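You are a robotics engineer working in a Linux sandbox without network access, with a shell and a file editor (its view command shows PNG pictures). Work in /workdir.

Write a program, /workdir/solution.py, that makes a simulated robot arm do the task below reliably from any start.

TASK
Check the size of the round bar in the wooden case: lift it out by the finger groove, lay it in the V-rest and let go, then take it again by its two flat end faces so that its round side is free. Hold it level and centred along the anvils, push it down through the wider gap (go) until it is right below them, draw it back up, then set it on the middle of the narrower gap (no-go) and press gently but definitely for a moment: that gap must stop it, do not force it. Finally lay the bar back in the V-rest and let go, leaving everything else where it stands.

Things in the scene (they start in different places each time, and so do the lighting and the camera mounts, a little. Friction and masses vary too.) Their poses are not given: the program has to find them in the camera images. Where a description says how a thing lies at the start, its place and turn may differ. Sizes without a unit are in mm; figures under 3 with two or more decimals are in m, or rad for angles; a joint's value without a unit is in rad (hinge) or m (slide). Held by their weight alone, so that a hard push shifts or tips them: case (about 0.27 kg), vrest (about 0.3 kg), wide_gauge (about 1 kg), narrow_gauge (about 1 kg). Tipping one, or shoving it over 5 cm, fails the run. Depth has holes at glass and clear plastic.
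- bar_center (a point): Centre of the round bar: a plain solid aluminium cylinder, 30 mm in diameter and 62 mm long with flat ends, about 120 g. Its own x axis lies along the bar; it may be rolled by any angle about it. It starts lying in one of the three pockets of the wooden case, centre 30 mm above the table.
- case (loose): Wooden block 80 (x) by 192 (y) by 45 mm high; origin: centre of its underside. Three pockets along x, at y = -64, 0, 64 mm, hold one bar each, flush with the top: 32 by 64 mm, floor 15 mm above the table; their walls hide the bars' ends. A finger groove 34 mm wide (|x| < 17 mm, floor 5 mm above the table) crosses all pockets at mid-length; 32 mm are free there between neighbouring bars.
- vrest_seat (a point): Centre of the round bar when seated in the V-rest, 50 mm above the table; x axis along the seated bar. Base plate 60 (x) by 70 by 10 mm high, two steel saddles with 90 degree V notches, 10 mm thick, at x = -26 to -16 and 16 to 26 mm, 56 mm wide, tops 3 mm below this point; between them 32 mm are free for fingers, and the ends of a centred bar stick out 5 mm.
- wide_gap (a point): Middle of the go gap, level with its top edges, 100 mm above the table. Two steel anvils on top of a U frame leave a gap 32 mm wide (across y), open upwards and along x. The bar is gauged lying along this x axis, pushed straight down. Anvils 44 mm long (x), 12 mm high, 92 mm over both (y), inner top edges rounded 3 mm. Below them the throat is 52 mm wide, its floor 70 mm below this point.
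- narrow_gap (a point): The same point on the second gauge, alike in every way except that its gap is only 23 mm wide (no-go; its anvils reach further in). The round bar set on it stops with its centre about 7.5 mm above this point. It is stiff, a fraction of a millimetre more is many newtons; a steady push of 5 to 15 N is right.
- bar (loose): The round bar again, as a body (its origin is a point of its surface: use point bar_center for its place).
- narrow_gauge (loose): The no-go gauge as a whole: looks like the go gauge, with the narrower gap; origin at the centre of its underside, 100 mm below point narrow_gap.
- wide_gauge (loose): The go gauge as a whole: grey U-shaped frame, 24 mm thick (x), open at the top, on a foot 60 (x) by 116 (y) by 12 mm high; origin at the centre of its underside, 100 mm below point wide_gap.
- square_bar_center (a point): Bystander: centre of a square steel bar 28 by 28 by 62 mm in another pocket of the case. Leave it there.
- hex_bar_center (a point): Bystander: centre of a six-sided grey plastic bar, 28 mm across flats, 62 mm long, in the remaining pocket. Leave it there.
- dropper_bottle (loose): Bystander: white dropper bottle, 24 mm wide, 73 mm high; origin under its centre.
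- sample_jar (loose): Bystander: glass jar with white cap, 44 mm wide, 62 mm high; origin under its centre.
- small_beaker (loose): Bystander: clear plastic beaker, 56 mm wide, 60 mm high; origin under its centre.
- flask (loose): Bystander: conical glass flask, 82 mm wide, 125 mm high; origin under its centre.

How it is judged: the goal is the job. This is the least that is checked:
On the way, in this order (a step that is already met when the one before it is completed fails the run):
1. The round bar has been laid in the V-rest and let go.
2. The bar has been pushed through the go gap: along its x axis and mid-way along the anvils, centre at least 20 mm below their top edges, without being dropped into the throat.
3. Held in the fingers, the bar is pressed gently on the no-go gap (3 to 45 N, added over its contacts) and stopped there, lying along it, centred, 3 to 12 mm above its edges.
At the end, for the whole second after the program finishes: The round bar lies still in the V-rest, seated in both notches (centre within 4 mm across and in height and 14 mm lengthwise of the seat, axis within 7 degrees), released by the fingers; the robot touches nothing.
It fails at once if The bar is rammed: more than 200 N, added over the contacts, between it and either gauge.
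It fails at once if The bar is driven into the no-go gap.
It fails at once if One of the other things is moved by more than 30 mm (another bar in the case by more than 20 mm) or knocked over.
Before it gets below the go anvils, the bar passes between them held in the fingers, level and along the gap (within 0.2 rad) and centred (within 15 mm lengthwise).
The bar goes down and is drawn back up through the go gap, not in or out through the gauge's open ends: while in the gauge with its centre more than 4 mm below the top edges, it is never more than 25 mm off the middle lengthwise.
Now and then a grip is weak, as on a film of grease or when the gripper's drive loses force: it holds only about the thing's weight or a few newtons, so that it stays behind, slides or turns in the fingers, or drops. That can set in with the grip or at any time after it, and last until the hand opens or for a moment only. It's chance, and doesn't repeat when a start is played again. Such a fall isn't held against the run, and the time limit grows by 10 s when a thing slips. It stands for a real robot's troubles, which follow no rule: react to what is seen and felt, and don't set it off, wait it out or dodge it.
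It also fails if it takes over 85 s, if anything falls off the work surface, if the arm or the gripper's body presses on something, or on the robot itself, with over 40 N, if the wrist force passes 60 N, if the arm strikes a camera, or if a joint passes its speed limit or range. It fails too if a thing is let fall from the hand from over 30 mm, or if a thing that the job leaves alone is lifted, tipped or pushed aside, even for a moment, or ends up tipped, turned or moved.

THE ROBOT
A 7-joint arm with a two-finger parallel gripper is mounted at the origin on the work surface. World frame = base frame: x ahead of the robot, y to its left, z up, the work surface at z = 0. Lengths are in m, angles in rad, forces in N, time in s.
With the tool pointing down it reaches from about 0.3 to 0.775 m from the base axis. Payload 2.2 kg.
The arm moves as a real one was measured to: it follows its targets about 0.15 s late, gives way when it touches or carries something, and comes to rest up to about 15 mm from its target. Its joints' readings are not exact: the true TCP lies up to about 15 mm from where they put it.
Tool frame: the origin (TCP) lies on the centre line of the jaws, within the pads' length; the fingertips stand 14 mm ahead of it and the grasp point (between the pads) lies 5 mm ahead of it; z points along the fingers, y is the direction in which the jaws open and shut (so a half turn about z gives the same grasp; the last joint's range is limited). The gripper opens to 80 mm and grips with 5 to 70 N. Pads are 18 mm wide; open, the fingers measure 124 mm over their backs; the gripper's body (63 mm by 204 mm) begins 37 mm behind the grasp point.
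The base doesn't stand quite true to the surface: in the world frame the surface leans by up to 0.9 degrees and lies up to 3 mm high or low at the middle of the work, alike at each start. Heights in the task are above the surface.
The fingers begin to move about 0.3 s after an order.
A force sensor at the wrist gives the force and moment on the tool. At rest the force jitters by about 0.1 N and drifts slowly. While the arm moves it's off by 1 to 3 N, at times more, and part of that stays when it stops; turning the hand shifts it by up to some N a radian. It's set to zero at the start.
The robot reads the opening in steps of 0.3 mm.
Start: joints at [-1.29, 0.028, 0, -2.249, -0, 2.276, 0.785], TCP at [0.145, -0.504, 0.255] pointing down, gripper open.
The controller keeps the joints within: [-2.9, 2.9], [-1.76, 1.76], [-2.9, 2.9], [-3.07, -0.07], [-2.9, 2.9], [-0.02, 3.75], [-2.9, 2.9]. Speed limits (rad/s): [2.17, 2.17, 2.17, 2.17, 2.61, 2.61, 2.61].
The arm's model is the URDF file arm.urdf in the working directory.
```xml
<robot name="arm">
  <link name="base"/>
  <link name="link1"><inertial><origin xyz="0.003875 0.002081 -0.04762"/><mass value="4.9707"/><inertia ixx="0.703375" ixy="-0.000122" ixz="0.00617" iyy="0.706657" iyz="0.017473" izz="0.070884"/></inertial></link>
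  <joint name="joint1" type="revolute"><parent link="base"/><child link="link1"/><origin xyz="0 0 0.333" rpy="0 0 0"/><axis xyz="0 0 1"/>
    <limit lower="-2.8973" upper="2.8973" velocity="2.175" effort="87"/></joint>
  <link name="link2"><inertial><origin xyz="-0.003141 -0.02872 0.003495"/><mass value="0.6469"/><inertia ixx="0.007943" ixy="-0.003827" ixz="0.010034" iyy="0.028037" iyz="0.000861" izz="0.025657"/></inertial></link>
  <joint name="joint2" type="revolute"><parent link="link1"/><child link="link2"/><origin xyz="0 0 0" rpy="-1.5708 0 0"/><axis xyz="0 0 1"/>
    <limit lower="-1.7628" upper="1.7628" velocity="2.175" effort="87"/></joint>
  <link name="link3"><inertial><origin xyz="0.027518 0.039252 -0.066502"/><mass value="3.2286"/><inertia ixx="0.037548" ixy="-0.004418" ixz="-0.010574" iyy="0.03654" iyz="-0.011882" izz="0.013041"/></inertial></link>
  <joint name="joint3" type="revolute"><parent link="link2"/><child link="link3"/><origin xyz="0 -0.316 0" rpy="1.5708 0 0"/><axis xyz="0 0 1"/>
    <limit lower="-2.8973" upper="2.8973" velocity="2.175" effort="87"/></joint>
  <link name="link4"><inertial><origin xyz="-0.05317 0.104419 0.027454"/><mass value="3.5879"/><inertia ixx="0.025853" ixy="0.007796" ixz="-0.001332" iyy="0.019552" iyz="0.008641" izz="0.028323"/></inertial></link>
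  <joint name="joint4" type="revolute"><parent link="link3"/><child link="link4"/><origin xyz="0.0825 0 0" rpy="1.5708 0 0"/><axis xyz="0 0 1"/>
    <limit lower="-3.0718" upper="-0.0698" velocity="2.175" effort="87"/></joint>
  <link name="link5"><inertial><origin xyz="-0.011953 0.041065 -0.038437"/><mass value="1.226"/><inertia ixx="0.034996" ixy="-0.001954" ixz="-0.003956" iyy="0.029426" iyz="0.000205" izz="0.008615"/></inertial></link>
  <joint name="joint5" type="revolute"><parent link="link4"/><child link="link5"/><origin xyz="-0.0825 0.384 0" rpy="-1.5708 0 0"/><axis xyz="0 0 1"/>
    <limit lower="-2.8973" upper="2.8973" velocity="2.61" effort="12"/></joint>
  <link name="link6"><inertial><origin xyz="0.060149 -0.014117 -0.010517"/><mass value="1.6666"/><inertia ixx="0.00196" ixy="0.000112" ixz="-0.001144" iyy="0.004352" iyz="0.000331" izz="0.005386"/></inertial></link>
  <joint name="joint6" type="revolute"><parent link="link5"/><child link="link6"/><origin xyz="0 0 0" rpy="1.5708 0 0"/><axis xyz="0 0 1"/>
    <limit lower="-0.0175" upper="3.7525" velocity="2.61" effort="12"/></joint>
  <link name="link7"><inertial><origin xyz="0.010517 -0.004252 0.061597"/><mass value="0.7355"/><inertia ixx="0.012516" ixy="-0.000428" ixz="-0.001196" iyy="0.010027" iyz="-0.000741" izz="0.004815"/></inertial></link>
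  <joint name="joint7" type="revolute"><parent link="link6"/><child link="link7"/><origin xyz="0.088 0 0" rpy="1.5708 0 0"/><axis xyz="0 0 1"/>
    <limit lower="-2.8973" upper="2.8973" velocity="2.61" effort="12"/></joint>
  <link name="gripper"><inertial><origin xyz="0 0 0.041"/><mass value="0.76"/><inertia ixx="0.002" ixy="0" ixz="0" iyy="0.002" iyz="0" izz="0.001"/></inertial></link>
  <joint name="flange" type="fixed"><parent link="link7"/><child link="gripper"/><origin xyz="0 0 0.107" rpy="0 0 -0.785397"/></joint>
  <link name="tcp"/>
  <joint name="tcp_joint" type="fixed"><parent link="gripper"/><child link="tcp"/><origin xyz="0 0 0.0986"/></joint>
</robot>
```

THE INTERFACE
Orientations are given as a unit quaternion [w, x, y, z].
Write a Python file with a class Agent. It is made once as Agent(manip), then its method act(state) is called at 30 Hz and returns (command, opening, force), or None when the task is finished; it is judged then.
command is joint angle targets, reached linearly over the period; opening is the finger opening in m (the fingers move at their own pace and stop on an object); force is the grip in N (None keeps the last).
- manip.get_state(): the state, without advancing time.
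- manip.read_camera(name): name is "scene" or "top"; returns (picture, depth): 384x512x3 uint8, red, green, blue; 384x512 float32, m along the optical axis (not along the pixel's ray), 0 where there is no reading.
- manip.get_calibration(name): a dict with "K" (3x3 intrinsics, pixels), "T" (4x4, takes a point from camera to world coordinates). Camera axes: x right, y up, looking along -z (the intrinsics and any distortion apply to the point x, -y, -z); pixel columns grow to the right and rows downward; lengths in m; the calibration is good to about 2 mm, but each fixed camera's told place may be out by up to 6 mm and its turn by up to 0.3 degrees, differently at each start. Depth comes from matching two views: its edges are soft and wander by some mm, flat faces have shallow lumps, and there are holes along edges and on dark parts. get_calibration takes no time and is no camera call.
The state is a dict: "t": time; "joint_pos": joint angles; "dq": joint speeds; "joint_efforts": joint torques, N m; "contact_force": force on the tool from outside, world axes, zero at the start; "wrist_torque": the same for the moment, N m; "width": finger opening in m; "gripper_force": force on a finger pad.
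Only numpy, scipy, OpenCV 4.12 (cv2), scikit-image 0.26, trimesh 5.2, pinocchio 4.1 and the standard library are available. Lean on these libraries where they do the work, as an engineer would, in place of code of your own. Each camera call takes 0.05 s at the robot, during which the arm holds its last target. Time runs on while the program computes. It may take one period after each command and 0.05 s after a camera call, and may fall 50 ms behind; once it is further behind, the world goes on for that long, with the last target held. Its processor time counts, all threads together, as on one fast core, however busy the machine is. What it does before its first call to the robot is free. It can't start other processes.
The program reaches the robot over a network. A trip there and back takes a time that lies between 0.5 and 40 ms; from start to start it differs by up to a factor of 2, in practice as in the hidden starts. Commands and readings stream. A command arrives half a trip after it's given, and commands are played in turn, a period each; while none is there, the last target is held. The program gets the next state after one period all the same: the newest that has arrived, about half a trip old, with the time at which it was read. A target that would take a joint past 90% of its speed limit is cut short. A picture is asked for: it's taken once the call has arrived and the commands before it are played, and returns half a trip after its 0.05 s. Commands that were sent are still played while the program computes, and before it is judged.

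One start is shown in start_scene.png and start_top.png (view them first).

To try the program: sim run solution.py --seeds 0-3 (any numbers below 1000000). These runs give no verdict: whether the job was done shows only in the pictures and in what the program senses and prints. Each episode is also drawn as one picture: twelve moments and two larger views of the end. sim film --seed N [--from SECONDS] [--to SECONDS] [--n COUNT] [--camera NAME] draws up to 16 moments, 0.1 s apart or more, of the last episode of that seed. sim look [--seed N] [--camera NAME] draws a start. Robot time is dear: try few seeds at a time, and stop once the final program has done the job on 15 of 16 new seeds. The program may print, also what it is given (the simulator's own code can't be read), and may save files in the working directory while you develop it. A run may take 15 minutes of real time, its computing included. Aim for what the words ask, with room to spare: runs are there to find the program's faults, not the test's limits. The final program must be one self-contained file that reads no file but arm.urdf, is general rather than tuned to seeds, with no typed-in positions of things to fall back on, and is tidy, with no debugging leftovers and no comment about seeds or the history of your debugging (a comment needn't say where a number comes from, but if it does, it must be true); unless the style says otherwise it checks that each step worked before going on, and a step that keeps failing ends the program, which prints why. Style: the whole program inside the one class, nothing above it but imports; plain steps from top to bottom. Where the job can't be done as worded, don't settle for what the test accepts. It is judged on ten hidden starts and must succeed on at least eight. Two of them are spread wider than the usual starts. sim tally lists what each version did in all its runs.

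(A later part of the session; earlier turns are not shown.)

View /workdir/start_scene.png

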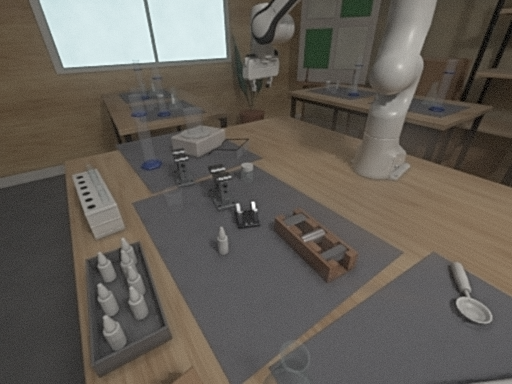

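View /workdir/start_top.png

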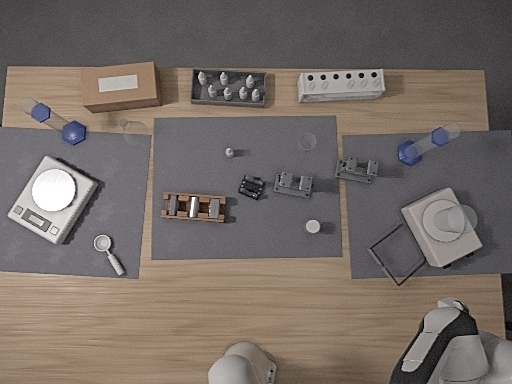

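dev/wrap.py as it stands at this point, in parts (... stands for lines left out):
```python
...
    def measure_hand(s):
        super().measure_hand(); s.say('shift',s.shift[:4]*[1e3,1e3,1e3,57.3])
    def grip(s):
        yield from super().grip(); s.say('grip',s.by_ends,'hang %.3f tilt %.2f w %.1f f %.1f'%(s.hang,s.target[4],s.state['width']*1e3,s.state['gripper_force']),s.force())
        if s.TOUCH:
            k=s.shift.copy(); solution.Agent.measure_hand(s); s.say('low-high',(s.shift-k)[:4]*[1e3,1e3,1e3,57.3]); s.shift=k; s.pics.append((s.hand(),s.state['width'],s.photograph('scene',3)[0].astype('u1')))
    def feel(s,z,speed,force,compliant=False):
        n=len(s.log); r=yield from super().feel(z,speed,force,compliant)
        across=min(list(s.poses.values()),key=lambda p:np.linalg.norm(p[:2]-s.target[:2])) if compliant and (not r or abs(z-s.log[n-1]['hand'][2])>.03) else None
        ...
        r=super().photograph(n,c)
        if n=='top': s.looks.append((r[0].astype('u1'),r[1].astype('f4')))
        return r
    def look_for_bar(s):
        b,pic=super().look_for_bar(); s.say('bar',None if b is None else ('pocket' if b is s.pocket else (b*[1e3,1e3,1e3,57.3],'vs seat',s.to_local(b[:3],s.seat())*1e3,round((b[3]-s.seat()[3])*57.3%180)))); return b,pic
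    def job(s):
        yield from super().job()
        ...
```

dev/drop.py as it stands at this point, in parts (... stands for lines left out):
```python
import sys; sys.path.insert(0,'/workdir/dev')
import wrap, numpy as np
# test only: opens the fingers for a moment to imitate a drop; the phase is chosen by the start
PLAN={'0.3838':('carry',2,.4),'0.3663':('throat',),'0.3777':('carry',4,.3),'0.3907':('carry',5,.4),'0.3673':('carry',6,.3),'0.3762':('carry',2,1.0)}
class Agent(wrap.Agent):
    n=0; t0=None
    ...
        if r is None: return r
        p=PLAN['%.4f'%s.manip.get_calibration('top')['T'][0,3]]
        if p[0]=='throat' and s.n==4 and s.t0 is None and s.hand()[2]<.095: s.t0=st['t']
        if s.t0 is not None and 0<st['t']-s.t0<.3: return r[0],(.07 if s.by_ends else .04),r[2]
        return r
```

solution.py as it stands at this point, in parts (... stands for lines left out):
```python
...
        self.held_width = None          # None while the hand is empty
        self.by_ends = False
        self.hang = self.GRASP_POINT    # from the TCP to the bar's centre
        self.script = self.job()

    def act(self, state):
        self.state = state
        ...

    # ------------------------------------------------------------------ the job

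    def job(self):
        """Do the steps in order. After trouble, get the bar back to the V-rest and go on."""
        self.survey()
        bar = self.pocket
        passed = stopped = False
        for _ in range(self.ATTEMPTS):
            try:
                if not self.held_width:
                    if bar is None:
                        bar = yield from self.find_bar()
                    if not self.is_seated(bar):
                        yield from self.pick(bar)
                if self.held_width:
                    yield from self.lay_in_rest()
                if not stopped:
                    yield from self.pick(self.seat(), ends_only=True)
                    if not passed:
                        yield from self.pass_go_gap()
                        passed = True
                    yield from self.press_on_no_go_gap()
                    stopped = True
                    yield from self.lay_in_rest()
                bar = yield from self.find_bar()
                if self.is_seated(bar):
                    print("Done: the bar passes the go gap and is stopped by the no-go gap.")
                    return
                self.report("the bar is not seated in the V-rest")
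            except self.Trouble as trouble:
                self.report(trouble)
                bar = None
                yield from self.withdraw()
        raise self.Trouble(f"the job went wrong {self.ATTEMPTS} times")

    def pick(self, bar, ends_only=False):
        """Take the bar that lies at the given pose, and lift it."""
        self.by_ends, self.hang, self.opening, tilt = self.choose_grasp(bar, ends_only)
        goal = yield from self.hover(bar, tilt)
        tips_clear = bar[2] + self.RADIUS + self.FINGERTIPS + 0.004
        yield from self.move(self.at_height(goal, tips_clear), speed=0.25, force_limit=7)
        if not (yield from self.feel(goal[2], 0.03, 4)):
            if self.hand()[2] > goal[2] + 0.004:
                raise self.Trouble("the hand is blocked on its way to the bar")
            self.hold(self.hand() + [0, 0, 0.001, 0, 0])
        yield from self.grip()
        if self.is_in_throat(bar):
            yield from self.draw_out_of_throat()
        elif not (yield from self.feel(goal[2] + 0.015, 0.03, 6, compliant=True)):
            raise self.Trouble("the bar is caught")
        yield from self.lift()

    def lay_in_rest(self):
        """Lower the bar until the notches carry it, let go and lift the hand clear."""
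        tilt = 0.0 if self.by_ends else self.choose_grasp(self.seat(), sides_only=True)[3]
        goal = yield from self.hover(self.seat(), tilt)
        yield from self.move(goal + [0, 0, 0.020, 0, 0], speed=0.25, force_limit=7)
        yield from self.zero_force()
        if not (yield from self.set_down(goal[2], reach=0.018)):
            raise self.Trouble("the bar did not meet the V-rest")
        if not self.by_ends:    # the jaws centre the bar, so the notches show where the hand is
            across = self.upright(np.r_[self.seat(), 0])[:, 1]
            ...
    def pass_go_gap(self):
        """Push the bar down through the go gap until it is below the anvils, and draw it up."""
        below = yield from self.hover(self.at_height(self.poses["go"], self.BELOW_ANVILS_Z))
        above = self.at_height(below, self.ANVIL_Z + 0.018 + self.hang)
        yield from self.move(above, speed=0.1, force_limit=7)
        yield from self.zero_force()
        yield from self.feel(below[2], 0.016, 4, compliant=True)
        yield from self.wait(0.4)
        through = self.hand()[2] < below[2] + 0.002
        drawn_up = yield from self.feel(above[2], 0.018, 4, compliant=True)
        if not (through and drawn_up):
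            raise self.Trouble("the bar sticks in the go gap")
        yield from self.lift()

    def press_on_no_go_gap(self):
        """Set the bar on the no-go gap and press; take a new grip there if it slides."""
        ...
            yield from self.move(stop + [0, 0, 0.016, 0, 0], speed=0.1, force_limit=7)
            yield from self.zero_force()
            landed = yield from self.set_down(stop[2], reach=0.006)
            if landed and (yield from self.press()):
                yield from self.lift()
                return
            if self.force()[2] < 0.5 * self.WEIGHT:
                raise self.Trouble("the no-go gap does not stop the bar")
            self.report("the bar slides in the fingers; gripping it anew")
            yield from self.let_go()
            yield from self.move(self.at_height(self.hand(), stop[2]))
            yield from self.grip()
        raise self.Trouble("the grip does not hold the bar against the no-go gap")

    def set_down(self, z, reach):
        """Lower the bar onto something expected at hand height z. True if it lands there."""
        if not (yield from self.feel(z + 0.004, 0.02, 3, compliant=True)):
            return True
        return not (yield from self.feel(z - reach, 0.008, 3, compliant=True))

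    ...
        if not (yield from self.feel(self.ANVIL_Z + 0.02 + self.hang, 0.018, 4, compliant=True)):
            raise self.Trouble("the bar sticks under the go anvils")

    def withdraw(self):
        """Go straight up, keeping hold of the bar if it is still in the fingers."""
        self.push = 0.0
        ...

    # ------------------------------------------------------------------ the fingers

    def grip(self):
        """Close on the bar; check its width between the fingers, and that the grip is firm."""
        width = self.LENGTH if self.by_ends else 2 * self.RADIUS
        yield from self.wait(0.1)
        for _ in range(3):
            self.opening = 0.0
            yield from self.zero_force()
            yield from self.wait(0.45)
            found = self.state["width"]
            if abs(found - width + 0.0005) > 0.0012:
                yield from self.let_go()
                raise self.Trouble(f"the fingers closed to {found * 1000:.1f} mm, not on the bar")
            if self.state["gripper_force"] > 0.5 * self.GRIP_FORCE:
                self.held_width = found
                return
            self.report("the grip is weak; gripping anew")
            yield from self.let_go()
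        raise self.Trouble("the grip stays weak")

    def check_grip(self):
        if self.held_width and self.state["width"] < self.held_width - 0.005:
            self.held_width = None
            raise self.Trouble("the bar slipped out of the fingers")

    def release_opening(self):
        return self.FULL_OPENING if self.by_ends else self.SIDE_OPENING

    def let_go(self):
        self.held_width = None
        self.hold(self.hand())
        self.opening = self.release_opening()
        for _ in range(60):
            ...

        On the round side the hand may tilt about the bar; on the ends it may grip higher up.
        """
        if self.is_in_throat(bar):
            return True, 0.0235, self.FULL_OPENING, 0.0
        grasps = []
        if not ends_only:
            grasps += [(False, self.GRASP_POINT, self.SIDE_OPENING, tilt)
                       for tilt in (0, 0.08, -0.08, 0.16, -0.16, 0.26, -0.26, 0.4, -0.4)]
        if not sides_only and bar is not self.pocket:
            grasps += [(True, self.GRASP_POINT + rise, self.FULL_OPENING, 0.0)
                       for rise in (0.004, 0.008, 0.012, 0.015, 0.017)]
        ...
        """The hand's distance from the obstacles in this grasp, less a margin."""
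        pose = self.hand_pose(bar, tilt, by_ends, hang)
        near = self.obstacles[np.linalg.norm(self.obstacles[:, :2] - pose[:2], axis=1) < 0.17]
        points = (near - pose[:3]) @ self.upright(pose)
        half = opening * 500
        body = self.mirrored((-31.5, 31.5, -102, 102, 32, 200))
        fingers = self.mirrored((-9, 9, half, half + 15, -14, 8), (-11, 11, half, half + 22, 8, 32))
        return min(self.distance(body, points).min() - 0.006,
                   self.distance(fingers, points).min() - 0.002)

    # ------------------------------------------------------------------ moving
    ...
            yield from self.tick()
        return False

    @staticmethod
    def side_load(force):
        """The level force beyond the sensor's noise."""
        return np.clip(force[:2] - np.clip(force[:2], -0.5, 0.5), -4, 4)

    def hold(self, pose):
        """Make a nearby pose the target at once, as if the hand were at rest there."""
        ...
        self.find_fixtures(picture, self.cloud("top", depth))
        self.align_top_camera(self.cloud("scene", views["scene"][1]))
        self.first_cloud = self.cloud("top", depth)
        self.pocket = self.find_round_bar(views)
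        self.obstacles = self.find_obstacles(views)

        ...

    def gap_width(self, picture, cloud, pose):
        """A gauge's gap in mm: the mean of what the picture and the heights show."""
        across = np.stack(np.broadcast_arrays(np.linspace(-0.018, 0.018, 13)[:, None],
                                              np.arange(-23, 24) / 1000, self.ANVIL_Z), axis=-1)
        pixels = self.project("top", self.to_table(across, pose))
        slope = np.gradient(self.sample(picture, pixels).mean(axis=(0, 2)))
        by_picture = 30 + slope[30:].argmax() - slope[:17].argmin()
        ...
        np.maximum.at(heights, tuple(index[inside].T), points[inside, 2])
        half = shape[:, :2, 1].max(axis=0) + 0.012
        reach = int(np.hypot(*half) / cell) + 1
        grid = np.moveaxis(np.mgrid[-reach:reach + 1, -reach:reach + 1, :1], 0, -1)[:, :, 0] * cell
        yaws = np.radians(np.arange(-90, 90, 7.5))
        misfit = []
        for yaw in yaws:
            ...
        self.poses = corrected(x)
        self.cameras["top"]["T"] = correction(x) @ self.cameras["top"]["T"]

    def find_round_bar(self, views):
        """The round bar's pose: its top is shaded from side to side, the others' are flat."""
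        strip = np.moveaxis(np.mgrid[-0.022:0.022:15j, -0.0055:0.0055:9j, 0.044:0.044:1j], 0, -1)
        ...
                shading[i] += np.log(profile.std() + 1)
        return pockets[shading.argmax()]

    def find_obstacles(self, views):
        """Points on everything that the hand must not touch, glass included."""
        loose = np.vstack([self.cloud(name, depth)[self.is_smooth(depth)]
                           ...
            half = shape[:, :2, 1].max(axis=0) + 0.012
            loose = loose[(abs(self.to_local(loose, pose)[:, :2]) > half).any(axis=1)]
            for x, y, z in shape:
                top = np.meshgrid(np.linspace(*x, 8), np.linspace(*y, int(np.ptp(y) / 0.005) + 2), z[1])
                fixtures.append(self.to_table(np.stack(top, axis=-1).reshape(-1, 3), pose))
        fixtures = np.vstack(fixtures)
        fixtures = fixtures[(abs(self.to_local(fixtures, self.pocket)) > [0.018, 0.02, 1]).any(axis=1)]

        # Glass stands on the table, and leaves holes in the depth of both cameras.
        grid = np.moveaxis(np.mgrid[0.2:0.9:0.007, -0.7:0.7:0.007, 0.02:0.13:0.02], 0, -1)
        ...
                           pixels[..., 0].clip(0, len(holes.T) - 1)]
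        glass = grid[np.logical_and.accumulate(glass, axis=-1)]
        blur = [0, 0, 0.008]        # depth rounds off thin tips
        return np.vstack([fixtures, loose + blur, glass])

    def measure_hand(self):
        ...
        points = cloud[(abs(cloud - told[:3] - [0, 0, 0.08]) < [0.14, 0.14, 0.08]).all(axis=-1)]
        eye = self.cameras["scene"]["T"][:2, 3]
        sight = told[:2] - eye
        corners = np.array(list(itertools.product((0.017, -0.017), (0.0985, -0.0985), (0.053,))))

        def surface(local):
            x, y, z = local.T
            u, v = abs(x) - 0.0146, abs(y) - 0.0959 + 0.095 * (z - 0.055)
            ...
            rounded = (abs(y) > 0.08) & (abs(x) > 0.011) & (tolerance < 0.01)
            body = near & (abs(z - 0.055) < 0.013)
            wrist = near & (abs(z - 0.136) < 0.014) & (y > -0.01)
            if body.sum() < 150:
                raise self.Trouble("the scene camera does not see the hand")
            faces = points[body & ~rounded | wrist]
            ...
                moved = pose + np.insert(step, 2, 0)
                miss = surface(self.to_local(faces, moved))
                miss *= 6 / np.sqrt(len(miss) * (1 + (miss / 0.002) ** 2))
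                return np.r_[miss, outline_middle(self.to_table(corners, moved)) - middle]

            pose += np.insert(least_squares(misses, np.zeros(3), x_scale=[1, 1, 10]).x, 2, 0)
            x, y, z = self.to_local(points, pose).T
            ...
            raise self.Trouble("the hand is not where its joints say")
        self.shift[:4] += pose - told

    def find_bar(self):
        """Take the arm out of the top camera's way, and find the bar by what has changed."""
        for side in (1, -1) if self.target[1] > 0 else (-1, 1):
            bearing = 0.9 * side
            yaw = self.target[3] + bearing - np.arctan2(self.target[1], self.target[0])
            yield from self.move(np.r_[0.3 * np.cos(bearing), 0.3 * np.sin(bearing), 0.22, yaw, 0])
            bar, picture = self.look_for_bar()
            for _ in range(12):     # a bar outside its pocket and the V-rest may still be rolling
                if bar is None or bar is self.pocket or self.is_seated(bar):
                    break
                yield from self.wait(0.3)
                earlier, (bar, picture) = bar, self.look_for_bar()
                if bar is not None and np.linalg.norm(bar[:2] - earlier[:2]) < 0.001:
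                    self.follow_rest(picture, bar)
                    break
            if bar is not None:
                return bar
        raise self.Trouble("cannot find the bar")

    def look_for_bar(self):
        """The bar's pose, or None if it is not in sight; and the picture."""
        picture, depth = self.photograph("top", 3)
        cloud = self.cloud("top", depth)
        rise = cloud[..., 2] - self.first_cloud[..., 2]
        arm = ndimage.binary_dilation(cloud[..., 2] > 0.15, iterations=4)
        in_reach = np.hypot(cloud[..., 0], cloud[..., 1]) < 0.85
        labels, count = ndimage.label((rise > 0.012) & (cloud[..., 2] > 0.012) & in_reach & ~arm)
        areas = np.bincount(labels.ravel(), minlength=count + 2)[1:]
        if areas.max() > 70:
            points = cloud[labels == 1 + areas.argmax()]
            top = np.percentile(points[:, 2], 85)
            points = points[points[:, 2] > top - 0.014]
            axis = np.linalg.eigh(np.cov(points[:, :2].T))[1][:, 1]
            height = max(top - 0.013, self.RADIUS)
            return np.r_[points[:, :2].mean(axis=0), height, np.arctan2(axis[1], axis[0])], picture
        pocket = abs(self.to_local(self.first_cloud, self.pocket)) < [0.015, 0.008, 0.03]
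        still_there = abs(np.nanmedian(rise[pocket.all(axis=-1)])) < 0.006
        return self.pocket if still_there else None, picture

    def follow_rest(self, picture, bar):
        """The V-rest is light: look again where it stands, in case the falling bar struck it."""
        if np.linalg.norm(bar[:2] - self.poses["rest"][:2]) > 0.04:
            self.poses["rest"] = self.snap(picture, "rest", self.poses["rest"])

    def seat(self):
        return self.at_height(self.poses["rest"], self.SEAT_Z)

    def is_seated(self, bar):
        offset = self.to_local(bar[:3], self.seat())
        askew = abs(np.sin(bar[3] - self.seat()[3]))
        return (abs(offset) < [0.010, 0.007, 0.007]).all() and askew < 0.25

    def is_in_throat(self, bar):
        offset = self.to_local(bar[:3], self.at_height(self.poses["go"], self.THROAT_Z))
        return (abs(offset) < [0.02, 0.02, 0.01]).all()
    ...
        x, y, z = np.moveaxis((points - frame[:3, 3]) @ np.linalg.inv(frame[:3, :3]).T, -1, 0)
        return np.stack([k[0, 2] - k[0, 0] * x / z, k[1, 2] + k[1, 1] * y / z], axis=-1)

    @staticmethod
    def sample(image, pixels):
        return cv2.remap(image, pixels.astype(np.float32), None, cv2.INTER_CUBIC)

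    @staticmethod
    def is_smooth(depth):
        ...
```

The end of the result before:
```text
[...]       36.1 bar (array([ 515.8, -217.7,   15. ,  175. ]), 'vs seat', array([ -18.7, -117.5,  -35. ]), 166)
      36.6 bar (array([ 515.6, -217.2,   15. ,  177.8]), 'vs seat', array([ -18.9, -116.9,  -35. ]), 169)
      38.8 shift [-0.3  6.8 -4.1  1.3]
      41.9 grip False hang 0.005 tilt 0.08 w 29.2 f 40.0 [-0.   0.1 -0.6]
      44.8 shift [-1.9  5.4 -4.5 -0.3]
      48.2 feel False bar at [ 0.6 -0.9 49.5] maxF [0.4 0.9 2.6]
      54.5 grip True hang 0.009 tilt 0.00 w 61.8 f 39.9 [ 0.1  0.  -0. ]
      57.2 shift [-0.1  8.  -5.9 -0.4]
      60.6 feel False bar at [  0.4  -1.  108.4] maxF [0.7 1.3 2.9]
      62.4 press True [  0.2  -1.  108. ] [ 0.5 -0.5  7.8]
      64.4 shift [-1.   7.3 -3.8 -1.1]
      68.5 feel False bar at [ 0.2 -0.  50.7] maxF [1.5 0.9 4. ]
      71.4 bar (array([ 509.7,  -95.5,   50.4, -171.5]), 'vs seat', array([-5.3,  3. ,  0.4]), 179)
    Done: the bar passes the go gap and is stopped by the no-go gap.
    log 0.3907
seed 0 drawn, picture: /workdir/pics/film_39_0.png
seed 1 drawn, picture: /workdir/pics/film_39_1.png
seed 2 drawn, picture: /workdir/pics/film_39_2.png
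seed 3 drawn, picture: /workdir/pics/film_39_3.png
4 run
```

```bash
cd /workdir; sim film --seed 1 --from 27.6 --to 30.6 --n 12 --camera scene; cat > dev/t7.py <<'E'
import sys,glob,pickle,time; sys.path.insert(0,'.')
import numpy as np, cv2
from solution import Agent
a=Agent(None); rows=[]
for k,n,i in(('0.3663','go',1),('0.3838','rest',1),('0.3777','go',1),('0.3907','go',1)):
    d=pickle.load(open(f'data/log_{k}.pk','rb')); a.cameras=d['cams']; r=[]
    for j in (0,i):
        im,dep=d['looks'][j]; x,y=np.mgrid[.13:-.13:400j,.13:-.13:400j]; uv=a.project('top',a.to_table(np.stack([x,y,0*x+.012],-1),d['poses'][n]))
        T=a.sample(im.astype('f4'),uv)[...,::-1].clip(0,255).astype('u1'); cv2.drawMarker(T,(200,200),(0,255,0)); r.append(T)
    z=a.cloud('top',dep)[...,2]-d['first'][...,2]; r.append(cv2.applyColorMap((a.sample(np.nan_to_num(z).astype('f4'),uv)*3000+60).clip(0,255).astype('u1'),cv2.COLORMAP_TURBO))
    rows.append(np.hstack(r))
cv2.imwrite('pics/a.png',np.vstack(rows))
E
python dev/t7.py; ls -t pics | head -3
```

View /workdir/pics/a.png

```text
picture: /workdir/pics/part_0_1.png
a.png
part_0_1.png
film_39_3.png
```

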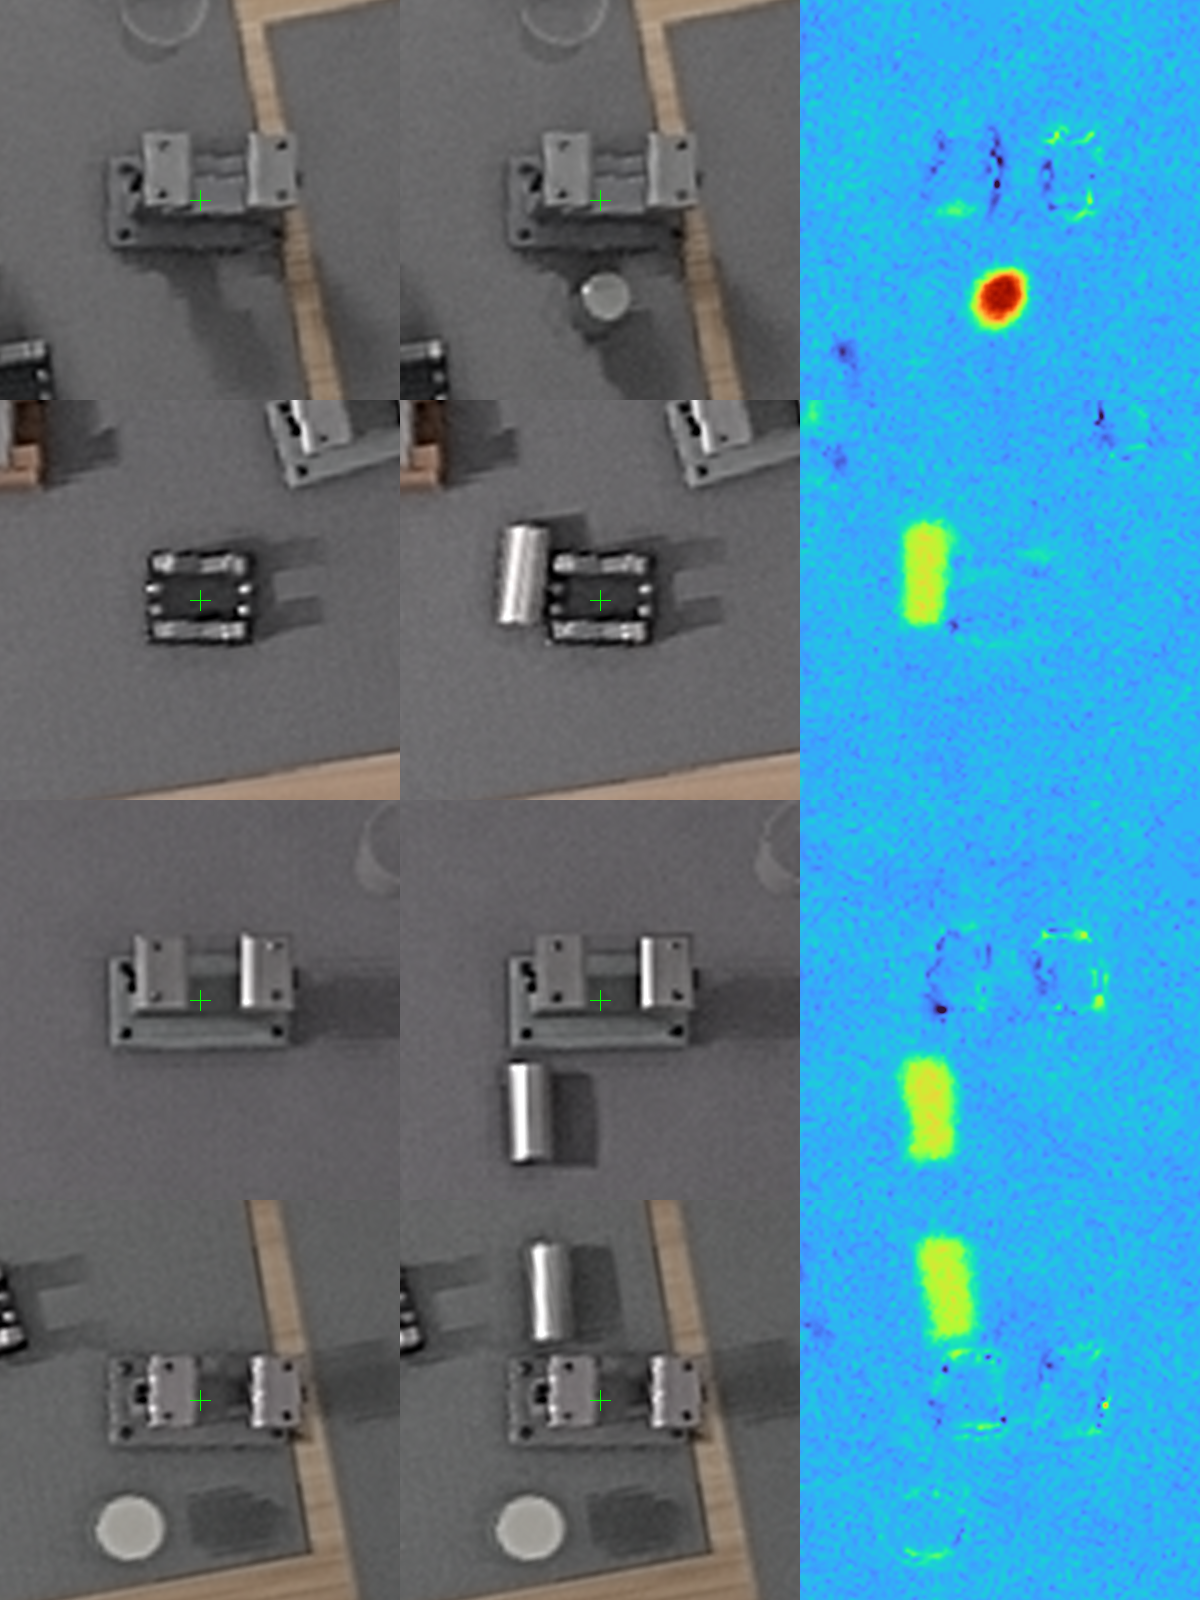

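```bash
cd /workdir; python - <<'E'
s=open('solution.py').read()
def rep(a,b):
    global s
    assert s.count(a)==1,a
    s=s.replace(a,b)
def between(a,b,new):
    global s
    i=s.index(a); j=s.index(b,i); s=s[:i]+new+s[j:]
between('    def job(self):','    def lay_in_rest','''    def job(self):
        """Do the steps in order. After trouble, get the bar back to the V-rest and go on."""
        self.survey()
        bar = self.pockets[0]
        for _ in range(self.ATTEMPTS):
            try:
                if not self.held_width:
                    if bar is None:
                        bar = yield from self.find_bar()
                    if self.is_standing(bar):
                        yield from self.tip_over(bar)
                        bar = None
                        continue
                    if not self.is_seated(bar):
                        yield from self.pick(bar)
                if self.held_width:
                    yield from self.lay_in_rest()
                if not self.no_go_done:
                    yield from self.pick(self.seat(), ends_only=True)
                    if not self.go_done:
                        yield from self.pass_go_gap()
                    yield from self.press_on_no_go_gap()
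                    yield from self.lay_in_rest()
                bar = yield from self.find_bar()
                if self.is_seated(bar):
                    print("Done: the bar passes the go gap and is stopped by the no-go gap.")
                    return
                self.report("the bar is not seated in the V-rest")
            except self.Trouble as trouble:
                self.report(trouble)
                bar = None
                yield from self.withdraw()
        raise self.Trouble(f"the job went wrong {self.ATTEMPTS} times")

    def pick(self, bar, ends_only=False):
        """Take the bar that lies at the given pose, and lift it."""
        self.by_ends, self.hang, self.opening, tilt = self.choose_grasp(bar, ends_only)
        goal = yield from self.hover(bar, tilt)
        tips_clear = bar[2] + self.RADIUS + self.FINGERTIPS + 0.004
        yield from self.move(self.at_height(goal, tips_clear), speed=0.25, force_limit=7)
        if not (yield from self.feel(goal[2], 0.03, 4)):
            if self.hand()[2] > goal[2] + 0.004:
                raise self.Trouble("the hand is blocked on its way to the bar")
            self.hold(self.hand() + [0, 0, 0.001, 0, 0])
        if not (yield from self.grip()):
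            if bar is self.pockets[0]:
                self.pockets.rotate(-1)
            raise self.Trouble("the fingers did not close on the round bar")
        if self.is_in_throat(bar):
            yield from self.draw_out_of_throat()
        elif not (yield from self.feel(goal[2] + 0.015, 0.03, 6, compliant=True)):
            raise self.Trouble("the bar is caught")
        yield from self.lift()

''')
rep('''        if not (yield from self.set_down(goal[2], reach=0.018)):
''','''        landed = yield from self.set_down(goal[2], reach=0.018)
        if not landed and not self.is_supported():
''')
rep('''        above = self.at_height(below, self.ANVIL_Z + 0.018 + self.hang)
        yield from self.move(above, speed=0.1, force_limit=7)
        yield from self.zero_force()
''','''        above = self.at_height(below, self.ANVIL_Z + 0.018 + self.hang)
        yield from self.move(above, speed=0.1, force_limit=7)
        yield from self.zero_force()
        if not self.is_grip_firm():
            raise self.Trouble("the grip is too weak to gauge with")
''')
rep('above[2], 0.018, 4, compliant=True)','above[2], 0.024, 4, compliant=True)')
rep('''            raise self.Trouble("the bar sticks in the go gap")
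''','''            raise self.Trouble("the bar sticks in the go gap")
        self.go_done = True
''')
between('            if landed and (yield from self.press()):','    def set_down','''            if landed and (yield from self.press()):
                self.no_go_done = True
                yield from self.lift()
                return
            if not self.is_supported():
                self.go_done = False    # if it sits too high in the fingers, it fell short there too
                raise self.Trouble("the bar did not meet the no-go gap")
            self.report("the bar slides in the fingers; gripping it anew")
            yield from self.let_go()
            yield from self.move(self.at_height(self.hand(), stop[2]))
            if not (yield from self.grip()):
                raise self.Trouble("the fingers did not close on the bar's ends")
        raise self.Trouble("the grip does not hold the bar against the no-go gap")

''')
rep('''    def withdraw(self):''','''    def tip_over(self, bar):
        """Nudge the top of a bar that has landed on its end, towards the most room."""
        self.report("the bar stands on its end; tipping it over")

        def room(yaw):
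            line = self.to_table(np.outer([-0.03, 0.04, 0.07], [1, 0, 0]), np.r_[bar[:3], yaw])
            return np.linalg.norm(self.obstacles[:, None, :2] - line[:, :2], axis=-1).min()

        yaw = max(np.arange(12) * np.pi / 6, key=room)
        ahead = np.array([np.cos(yaw), np.sin(yaw), 0, 0, 0])
        self.by_ends, self.hang, self.opening = False, self.FINGERTIPS, 0.0
        top = yield from self.hover(np.r_[bar[:2], bar[2] + self.LENGTH / 2 - 0.005, yaw])
        yield from self.move(self.at_height(top - 0.033 * ahead, self.hand()[2]))
        yield from self.move(top - 0.033 * ahead, speed=0.2, force_limit=7)
        yield from self.move(top + 0.010 * ahead, speed=0.08, force_limit=7)
        yield from self.lift()

    def withdraw(self):''')
between('    def grip(self):','    def check_grip','''    def grip(self):
        """Close the fingers firmly. True if what they hold has the round bar's size."""
        width = self.LENGTH if self.by_ends else 2 * self.RADIUS
        yield from self.wait(0.1)
        for _ in range(3):
            self.opening = 0.0
            yield from self.zero_force()
            for _ in range(round(1 / self.DT)):
                if self.state["gripper_force"] > 1:
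                    break
                yield
            yield from self.wait(0.25)
            if not -0.0017 < self.state["width"] - width < 0.0007:
                yield from self.let_go()
                return False
            if self.is_grip_firm():
                self.held_width = self.state["width"]
                return True
            self.report("the grip is weak; gripping anew")
            yield from self.let_go()
        raise self.Trouble("the grip stays weak")

    def is_grip_firm(self):
        return self.state["gripper_force"] > 0.5 * self.GRIP_FORCE

    def is_supported(self):
        """Whether something has taken the bar's weight off the hand."""
        return self.force()[2] > 0.6 * self.WEIGHT

''')
rep('''        self.script = self.job()
''','''        self.go_done = self.no_go_done = False
        self.script = self.job()
''')
rep('''        if self.is_in_throat(bar):
            return True, 0.0235,''','''        if not 0.27 < np.hypot(*bar[:2]) < 0.79:
            raise self.Trouble("the bar is out of reach")
        if self.is_in_throat(bar):      # its top edge is all the fingertips can reach
            return True, 0.0235,''')
rep('bar is not self.pocket:','bar is not self.pockets[0]:')
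rep('''        points = (near - pose[:3]) @ self.upright(pose)
''','''        near = near[(abs(self.to_local(near, bar)) > [0.018, 0.018, 0.016]).any(axis=1)]
        points = (near - pose[:3]) @ self.upright(pose)
''')
rep('''        return min(self.distance(body, points).min() - 0.006,
                   self.distance(fingers, points).min() - 0.002)''','''        return min(self.distance(body, points).min(initial=1) - 0.006,
                   self.distance(fingers, points).min(initial=1) - 0.002)''')
rep('''        fixtures = np.vstack(fixtures)
        fixtures = fixtures[(abs(self.to_local(fixtures, self.pocket)) > [0.018, 0.02, 1]).any(axis=1)]
''','')
rep('np.vstack([fixtures, loose + blur, glass])','np.vstack([*fixtures, loose + blur, glass])')
rep('self.pocket = self.find_round_bar(views)','self.pockets = self.rank_pockets(views)')
between('    def find_round_bar','    def find_obstacles','''    def rank_pockets(self, views):
        """The three bars' poses, the likeliest round one first.

        The round bar's top is shaded from side to side; the others' tops are flat and even.
        """
        case = self.poses["case"]
        pockets = [np.r_[self.to_table(np.r_[0, y, self.POCKET_Z], case), case[3]]
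                   for y in self.POCKETS]
        strip = self.patch(np.linspace(-0.022, 0.022, 15), np.linspace(-0.0055, 0.0055, 9), 0.014)
        shading = np.zeros(len(pockets))
        for name, (picture, _) in views.items():
            strips = [self.project(name, self.to_table(strip, pocket)) for pocket in pockets]
            if self.is_in_view(np.array(strips), picture):
                for i, pixels in enumerate(strips):
                    profile = np.median(self.sample(picture, pixels).mean(axis=-1), axis=0)
                    shading[i] += np.log(profile.std() + 1)
        return deque(pockets[i] for i in np.argsort(-shading))

''')
rep('''        across = np.stack(np.broadcast_arrays(np.linspace(-0.018, 0.018, 13)[:, None],
                                              np.arange(-23, 24) / 1000, self.ANVIL_Z), axis=-1)
''','''        across = self.patch(np.linspace(-0.018, 0.018, 13), np.arange(-23, 24) / 1000, self.ANVIL_Z)
''')
rep('''                top = np.meshgrid(np.linspace(*x, 8), np.linspace(*y, int(np.ptp(y) / 0.005) + 2), z[1])
                fixtures.append(self.to_table(np.stack(top, axis=-1).reshape(-1, 3), pose))
''','''                top = self.patch(np.linspace(*x, 8), np.linspace(*y, int(np.ptp(y) / 0.005) + 2), z[1])
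                fixtures.append(self.to_table(top.reshape(-1, 3), pose))
''')
rep('''        grid = np.moveaxis(np.mgrid[-reach:reach + 1, -reach:reach + 1, :1], 0, -1)[:, :, 0] * cell
''','''        steps = np.arange(-reach, reach + 1) * cell
        grid = self.patch(steps, steps, 0)
''')
rep('''    @staticmethod
    def relief(''','''    @staticmethod
    def patch(xs, ys, z):
        """A level grid of points."""
        return np.stack(np.broadcast_arrays(xs[:, None], ys, z), axis=-1)

    @staticmethod
    def relief(''')
rep('''    @staticmethod
    def is_smooth(''','''    @staticmethod
    def is_in_view(pixels, image):
        return bool(((pixels > 2) & (pixels < np.array(image.shape[1::-1]) - 3)).all())

    @staticmethod
    def is_smooth(''')
rep('''        corners = np.array(list(itertools.product((0.017, -0.017), (0.0985, -0.0985), (0.053,))))
''','''        corners = np.array(list(itertools.product((0.017, -0.017), (0.0985, -0.0985), (0.053,))))
        whole = self.is_in_view(self.project("scene", self.to_table(1.15 * corners, told)), cloud)
''')
rep('''                return np.r_[miss, outline_middle(self.to_table(corners, moved)) - middle]
''','''                return np.r_[miss, whole * (outline_middle(self.to_table(corners, moved)) - middle)]
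''')
rep('if body.sum() < 150:','if body.sum() < 60:')
between('    def find_bar(self)','    def seat(self)','''    def find_bar(self):
        """Take the arm out of the top camera's way, and find the bar once it lies still."""
        for side in (1, -1) if self.target[1] > 0 else (-1, 1):
            bearing = 0.9 * side
            yaw = self.target[3] + bearing - np.arctan2(self.target[1], self.target[0])
            yield from self.move(np.r_[0.3 * np.cos(bearing), 0.3 * np.sin(bearing), 0.22, yaw, 0])
            earlier = None
            for _ in range(12):
                picture, depth = self.photograph("top", 3)
                bar = self.locate_bar(self.cloud("top", depth))
                if bar is None:
                    break
                if bar is self.pockets[0] or self.is_seated(bar):
                    return bar
                if earlier is not None and np.linalg.norm(bar[:2] - earlier[:2]) < 0.0025:
                    self.follow_rest(picture, bar)
                    return bar
                earlier = bar
                yield from self.wait(0.3)
        raise self.Trouble("cannot find the bar lying still")

    def locate_bar(self, cloud):
        """The bar's pose, from where the heights have risen since the start, or None.

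        A bar that stands on its end has NaN for its yaw.
        """
        rise = cloud[..., 2] - self.first_cloud[..., 2]
        arm = ndimage.binary_dilation(cloud[..., 2] > 0.15, iterations=4)
        nearby = np.hypot(cloud[..., 0], cloud[..., 1]) < 0.85
        labels, count = ndimage.label((rise > 0.012) & (cloud[..., 2] > 0.012) & nearby & ~arm)
        areas = np.bincount(labels.ravel(), minlength=count + 2)[1:]
        if areas.max() > 60:
            points = cloud[labels == 1 + areas.argmax()]
            top = np.percentile(points[:, 2], 85) + 0.002
            points = points[points[:, 2] > top - 0.016, :2]
            spread, axes = np.linalg.eigh(np.cov(points.T))
            if spread[1] < 0.011 ** 2 and abs(top - self.LENGTH) < 0.006:
                return np.r_[points.mean(axis=0), self.LENGTH / 2, np.nan]
            yaw = np.arctan2(axes[1, 1], axes[0, 1])
            return np.r_[points.mean(axis=0), max(top - self.RADIUS, self.RADIUS), yaw]
        pocket = abs(self.to_local(self.first_cloud, self.pockets[0])) < [0.015, 0.008, 0.03]
        still_there = abs(np.nanmedian(rise[pocket.all(axis=-1)])) < 0.006
        return self.pockets[0] if still_there else None

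    def follow_rest(self, picture, bar):
        """The V-rest is light: look whether the falling bar has shifted it."""
        rest = self.poses["rest"]
        if np.linalg.norm(bar[:2] - rest[:2]) > 0.04:
            seen = self.snap(picture, "rest", rest)
            if np.linalg.norm(seen[:2] - rest[:2]) > 0.003:
                self.poses["rest"] = seen

''')
rep('''    def is_in_throat(self, bar):''','''    @staticmethod
    def is_standing(bar):
        return np.isnan(bar[3])

    def is_in_throat(self, bar):''')
rep('''        if self.is_in_throat(bar):      # its top''','''        if self.is_in_throat(bar):      # its top''')
open('solution.py','w').write(s)

w=open('dev/wrap.py').read()
w=w.replace("def look_for_bar(s):","def locate_bar(s,c):").replace("b,pic=super().look_for_bar();","b=super().locate_bar(c);").replace("return b,pic","return b").replace("s.pocket else","s.pockets[0] else").replace("round((b[3]-s.seat()[3])*57.3%180)","np.round((b[3]-s.seat()[3])*57.3%180)")
w=w.replace("yield from super().grip(); s.say('grip',","r=yield from super().grip(); s.say('grip',r,").replace("s.photograph('scene',3)[0].astype('u1')))","s.photograph('scene',3)[0].astype('u1')))\n        return r")
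open('dev/wrap.py','w').write(w)
d=open('dev/drop.py').read()
d=d.replace("'0.3777':('carry',4,.3),'0.3907':('carry',5,.4)","'0.3777':('throat',.8),'0.3907':('throat',.8)").replace("('throat',)","('throat',.3)").replace("0<st['t']-s.t0<.3:","0<st['t']-s.t0<(p[1] if p[0]=='throat' else .3):")
open('dev/drop.py','w').write(d)
t=open('dev/t1.py').read().replace('a.pocket','a.pockets[0]').replace('find_round_bar','rank_pockets'); open('dev/t1.py','w').write(t)
E
python dev/t1.py | cut -c1-80 | head -14; sim run dev/drop.py --seeds 1-4
```

```text
.37085 2.1 [33.6 24.4] [1.9 2.4 6.7] 0 0 0.022 [ 3.   5.  -2.  16.7] [-0.3  0.7 
.37319 2.0 [32.7 26.1] [3.  4.2 7. ] 0 0 0.009 [ 3.   5.  12.9  6. ] [ 0.5  0.9 
.37366 2.0 [33.6 25.5] [2.9 7.9 3.8] 0 0 0.022 [ 3.   5.  -2.  16.7] [ 0.6  0.8 
.37379 2.0 [34.8 24.4] [3.3 2.4 7.8] 0 0 0.009 [ 3.   5.  12.9  6. ] [ 0.4  0.1 
.37717 2.0 [34.2 24. ] [3.7 7.2 2.9] 0 0 0.009 [ 3.   5.  12.9  6. ] [-0.   0.6 
.37718 2.0 [32.2 25.5] [1.5 4.1 6.5] 0 0 0.009 [ 3.   5.  12.9  6. ] [ 0.5  0.4 
.38588 2.0 [34.2 23.9] [3.6 7.2 3.1] 0 0 0.009 [ 3.   5.  12.9  6. ] [ 0.   0.4 
.38691 2.0 [34.  24.8] [3.5 5.1 1.3] 0 -0.26 0.009 [ 3.   5.  12.9  6. ] [-0.1  
.38830 2.0 [32.  24.2] [1.6 3.7 7.3] 0 0 0.009 [ 3.   2.3 12.9  6. ] [ 0.3 -0.3 
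.38896 2.0 [32.6 25.4] [4.  7.3 1.7] 0 0 0.009 [ 3.   5.  12.9  6. ] [-0.1 -0.2 
.39743 2.0 [35.3 24.4] [2.4 1.8 7. ] 0 0 0.009 [ 3.   5.  12.9  6. ] [-0.3  1.  
.39814 2.0 [33.4 25.4] [3.8 7.2 1.6] 0 0 0.022 [ 3.   5.  -2.  16.7] [ 0.3  0.1 
.39862 2.1 [33.  25.7] [7.4 4.7 2.1] -0.16 0 0.009 [-0.7  5.  12.9  6. ] [ 0.2  
.39984 2.2 [32.8 24.2] [3.1 7.3 1.8] 0 0 0.022 [ 3.   5.  -2.  16.7] [ 0.3  0.8 
seed 1: ran (75.76 s, 1.02 s of it while the program computed)
  peaks (forces smoothed over 0.04 s; joint_speed as a share of its limit): {'wrist_N': 6.52, 'joint_speed': 0.64}
  printed:
      5.0 shift [-4.9 -1.6 -9.5 -0.5]
      8.0 grip True False hang 0.005 tilt 0.00 w 29.2 f 40.0 [ 0.1  0.3 -0.4]
      11.3 shift [ -3.6   0.1 -10.7  -0.2]
      15.0 feel False bar at [ 1.1 -0.9 49.8] maxF [0.4 1.2 2.2]
      21.2 grip True True hang 0.009 tilt 0.00 w 61.8 f 39.9 [ 0.2 -0.4 -0.3]
      24.0 shift [  1.5   2.2 -13.   -0.2]
    28.3 s: the bar slipped out of the fingers.
      30.6 bar (array([ 534.3, -232.9,   15.8,  172.8]), 'vs seat', array([  37.3, -130.6,  -34.2]), np.float64(177.0))
      31.1 bar (array([ 534.4, -232.9,   16.2,  174.5]), 'vs seat', array([  37.4, -130.6,  -33.8]), np.float64(179.0))
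      33.4 shift [ -1.9   0.4 -11.5  -0. ]
      36.4 grip True False hang 0.005 tilt 0.00 w 29.6 f 22.1 [ 0.1  0.1 -0.2]
      39.3 shift [ -3.7   0.6 -10.3  -0.3]
      43.5 feel False bar at [ 0.7 -0.4 51.5] maxF [1.  1.  2.9]
      49.8 grip True True hang 0.009 tilt 0.00 w 61.8 f 39.9 [ 0.2 -0.4 -0.1]
      52.5 shift [  0.8   2.  -12.4  -0.2]
      56.9 feel True bar at [ 0.  -0.9 72.6] maxF [0.4 1.2 0.4]
      59.2 feel True bar at [  0.3  -0.1 114.8] maxF [0.5 0.9 0.7]
      61.2 shift [ -2.4   2.2 -11.7  -0.7]
      64.4 feel False bar at [  0.6  -1.  107.6] maxF [0.3 1.6 2.6]
      66.2 press True [  0.5  -1.  107.3] [-0.3 -0.2  7.8]
      68.0 shift [ -3.8   1.  -10.6  -0.6]
      71.3 feel False bar at [ 0.3 -0.4 49.8] maxF [0.5 0.5 2.7]
      74.2 bar (array([502.7, -95.4,  48.7, 173.7]), 'vs seat', array([-4.9,  4.1, -1.3]), np.float64(178.0))
    Done: the bar passes the go gap and is stopped by the no-go gap.
    log 0.3663
seed 2: ran (79.53 s, 1.0 s of it while the program computed)
  peaks (forces smoothed over 0.04 s; joint_speed as a share of its limit): {'wrist_N': 7.89, 'joint_speed': 0.64}
  printed:
      5.5 shift [ -7.8   2.4 -10.   -0.5]
      8.6 grip True False hang 0.005 tilt 0.00 w 29.2 f 40.0 [ 0.1 -0.  -0.3]
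      12.0 shift [ -8.5   1.  -10.7  -1.2]
      15.7 feel False bar at [ 0.9 -0.7 48.1] maxF [0.7 1.1 3.3]
      22.0 grip True True hang 0.009 tilt 0.00 w 61.8 f 39.9 [ 0.4 -0.8 -0.5]
      24.9 shift [ -4.1   3.5 -13.4  -0.5]
      29.4 feel True bar at [ 0.4 -1.5 73.2] maxF [0.5 1.7 1.8]
    29.8 s: the bar slipped out of the fingers.
      32.3 bar (array([ 551.7, -117.2,   15.5,  179.4]), 'vs seat', array([  93.9, -139.4,  -34.5]), np.float64(172.0))
      32.8 bar (array([ 552.8, -116.7,   15. ,  178.5]), 'vs seat', array([  95. , -139.1,  -35. ]), np.float64(171.0))
      35.1 shift [ -6.3   2.3 -11.3  -0.8]
      38.2 grip True False hang 0.005 tilt 0.00 w 29.2 f 40.0 [ 0.  -0.1 -0.5]
      41.2 shift [ -8.6   1.2 -10.1  -1.1]
      44.6 feel False bar at [ 0.9 -0.1 49.1] maxF [0.8 0.8 2.7]
      50.8 grip True True hang 0.009 tilt 0.00 w 61.8 f 39.9 [ 0.4 -0.4 -0.8]
      53.7 shift [ -3.6   3.7 -13.4  -0.5]
      58.1 feel True bar at [-0.  -1.4 72.6] maxF [0.5 1.6 0.7]
      60.4 feel True bar at [ -0.   -1.  114.7] maxF [0.5 0.6 0.6]
      62.6 shift [ -2.6   5.  -16.4  -0.5]
      66.3 feel False bar at [  0.2  -2.  106.4] maxF [0.7 1.5 2.6]
      68.1 press True [  0.   -2.1 106. ] [-0.2  0.8  8.8]
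      70.6 shift [ -7.7   2.7 -10.3  -0.7]
      75.0 feel False bar at [ 0.7  0.6 49.8] maxF [1.4 1.4 4.8]
      78.0 bar (array([ 434.8,    9.9,   49.8, -169. ]), 'vs seat', array([-4.4,  2.5, -0.2]), np.float64(3.0))
    Done: the bar passes the go gap and is stopped by the no-go gap.
    log 0.3777
seed 3: ran (58.23 s, 1.02 s of it while the program computed)
  peaks (forces smoothed over 0.04 s; joint_speed as a share of its limit): {'wrist_N': 29.68, 'joint_speed': 0.64}
  printed:
      4.7 shift [-3.5  2.1 -3.9 -0.3]
      7.6 grip True False hang 0.005 tilt 0.00 w 29.2 f 40.0 [-0.  -0.  -0.8]
      10.9 shift [-2.1  5.2 -4.9 -0.8]
      14.3 feel False bar at [ 0.8 -0.6 49.4] maxF [0.6 1.1 2.8]
      20.5 grip True True hang 0.009 tilt 0.00 w 61.8 f 40.0 [ 0.2 -0.4 -0.1]
      23.3 shift [ 1.5  7.3 -3.1 -0.9]
      27.6 feel True bar at [ 0.5 -0.6 73.9] maxF [0.4 1.2 1.5]
    28.1 s: the bar slipped out of the fingers.
      30.1 bar (array([ 368.6, -228.4,   15. ,  170.7]), 'vs seat', array([-165.8, -104.7,  -35. ]), np.float64(162.0))
      30.5 bar (array([ 368.3, -227.7,   15. ,  167.8]), 'vs seat', array([-165.9, -103.9,  -35. ]), np.float64(159.0))
      32.9 shift [-0.7  6.6 -2.2 -0.3]
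    35.1 s: the hand ran into something.
      37.4 bar (array([ 368.4, -227.9,   15.4,  169.1]), 'vs seat', array([-165.9, -104.1,  -34.6]), np.float64(160.0))
      37.8 bar (array([ 369. , -229. ,   15. ,  169.6]), 'vs seat', array([-165.4, -105.4,  -35. ]), np.float64(160.0))
    42.7 s: the hand is blocked on its way to the bar.
      45.3 bar (array([ 370.6, -224.6,   15. ,  166.6]), 'vs seat', array([-163.1, -101.2,  -35. ]), np.float64(157.0))
      45.7 bar (array([ 369.6, -224.5,   15. ,  165.7]), 'vs seat', array([-164.2, -100.9,  -35. ]), np.float64(157.0))
    49.4 s: the hand ran into something.
      51.7 bar (array([ 370.5, -224.2,   15.5,  167.8]), 'vs seat', array([-163.2, -100.8,  -34.5]), np.float64(159.0))
      52.2 bar (array([ 370.6, -223.9,   15.6,  166.7]), 'vs seat', array([-163.1, -100.6,  -34.4]), np.float64(158.0))
    55.9 s: the hand ran into something.
    Stopped: the job went wrong 5 times.
    log 0.3907
seed 4: ran (63.66 s, 0.95 s of it while the program computed)
  peaks (forces smoothed over 0.04 s; joint_speed as a share of its limit): {'wrist_N': 6.44, 'joint_speed': 0.64}
  printed:
      5.3 shift [-5.4  0.5 -1.5 -0.1]
      8.2 grip True False hang 0.005 tilt 0.00 w 29.2 f 40.0 [-0.   0.2  0.3]
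      11.4 shift [-5.   2.4 -1.3 -0.4]
      14.7 feel False bar at [ 0.4 -0.2 50.1] maxF [0.7 0.4 2.6]
      20.9 grip True True hang 0.009 tilt 0.00 w 61.8 f 33.7 [ 0.3 -0.1  0.1]
      24.2 shift [ 1.1  7.4 -4.3 -1.5]
      28.5 feel True bar at [-0.4 -0.1 72.3] maxF [0.5 0.7 0.5]
      30.9 feel True bar at [  0.1   0.2 114.7] maxF [0.5 0.8 0.8]
      33.1 shift [-3.4  4.8 -2.9 -0.6]
      36.5 feel False bar at [  0.5  -1.2 107. ] maxF [0.4 1.9 2.5]
      37.9 press False [ -0.9  -1.2 103. ] [ 1.4 -0.2  4.4]
    37.9 s: the bar slides in the fingers; gripping it anew.
      39.5 grip True True hang 0.009 tilt 0.00 w 61.8 f 39.9 [-0.  -0.   0.4]
      42.1 feel False bar at [  0.7  -1.  107.4] maxF [0.5 1.8 3.1]
      43.9 press True [  0.6  -1.1 107.1] [0.3 0.7 7.8]
    45.3 s: the bar slipped out of the fingers.
      47.1 bar (array([ 531.4,  -21.2,   15. , -139.5]), 'vs seat', array([  1.3, -80.2, -35. ]), np.float64(55.0))
      47.6 bar (array([ 531.2,  -20.3,   15. , -139.5]), 'vs seat', array([  0.9, -79.5, -35. ]), np.float64(55.0))
      49.8 shift [-4.7  3.9 -3.4 -0.6]
      52.7 grip True True hang 0.009 tilt 0.00 w 62.2 f 39.8 [ 0.1 -0.1 -0. ]
      55.9 shift [-4.2  2.7 -2.  -1. ]
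      59.2 feel False bar at [ 0.7  0.7 51.8] maxF [0.5 1.3 2.5]
      62.2 bar (array([546.7,  60.1,  48. , 178.1]), 'vs seat', array([-2.6, -4.7, -2. ]), np.float64(6.0))
    Done: the bar passes the go gap and is stopped by the no-go gap.
    log 0.3673
seed 1 drawn, picture: /workdir/pics/film_43_1.png
seed 2 drawn, picture: /workdir/pics/film_43_2.png
seed 3 drawn, picture: /workdir/pics/film_43_3.png
seed 4 drawn, picture: /workdir/pics/film_43_4.png
4 run
```

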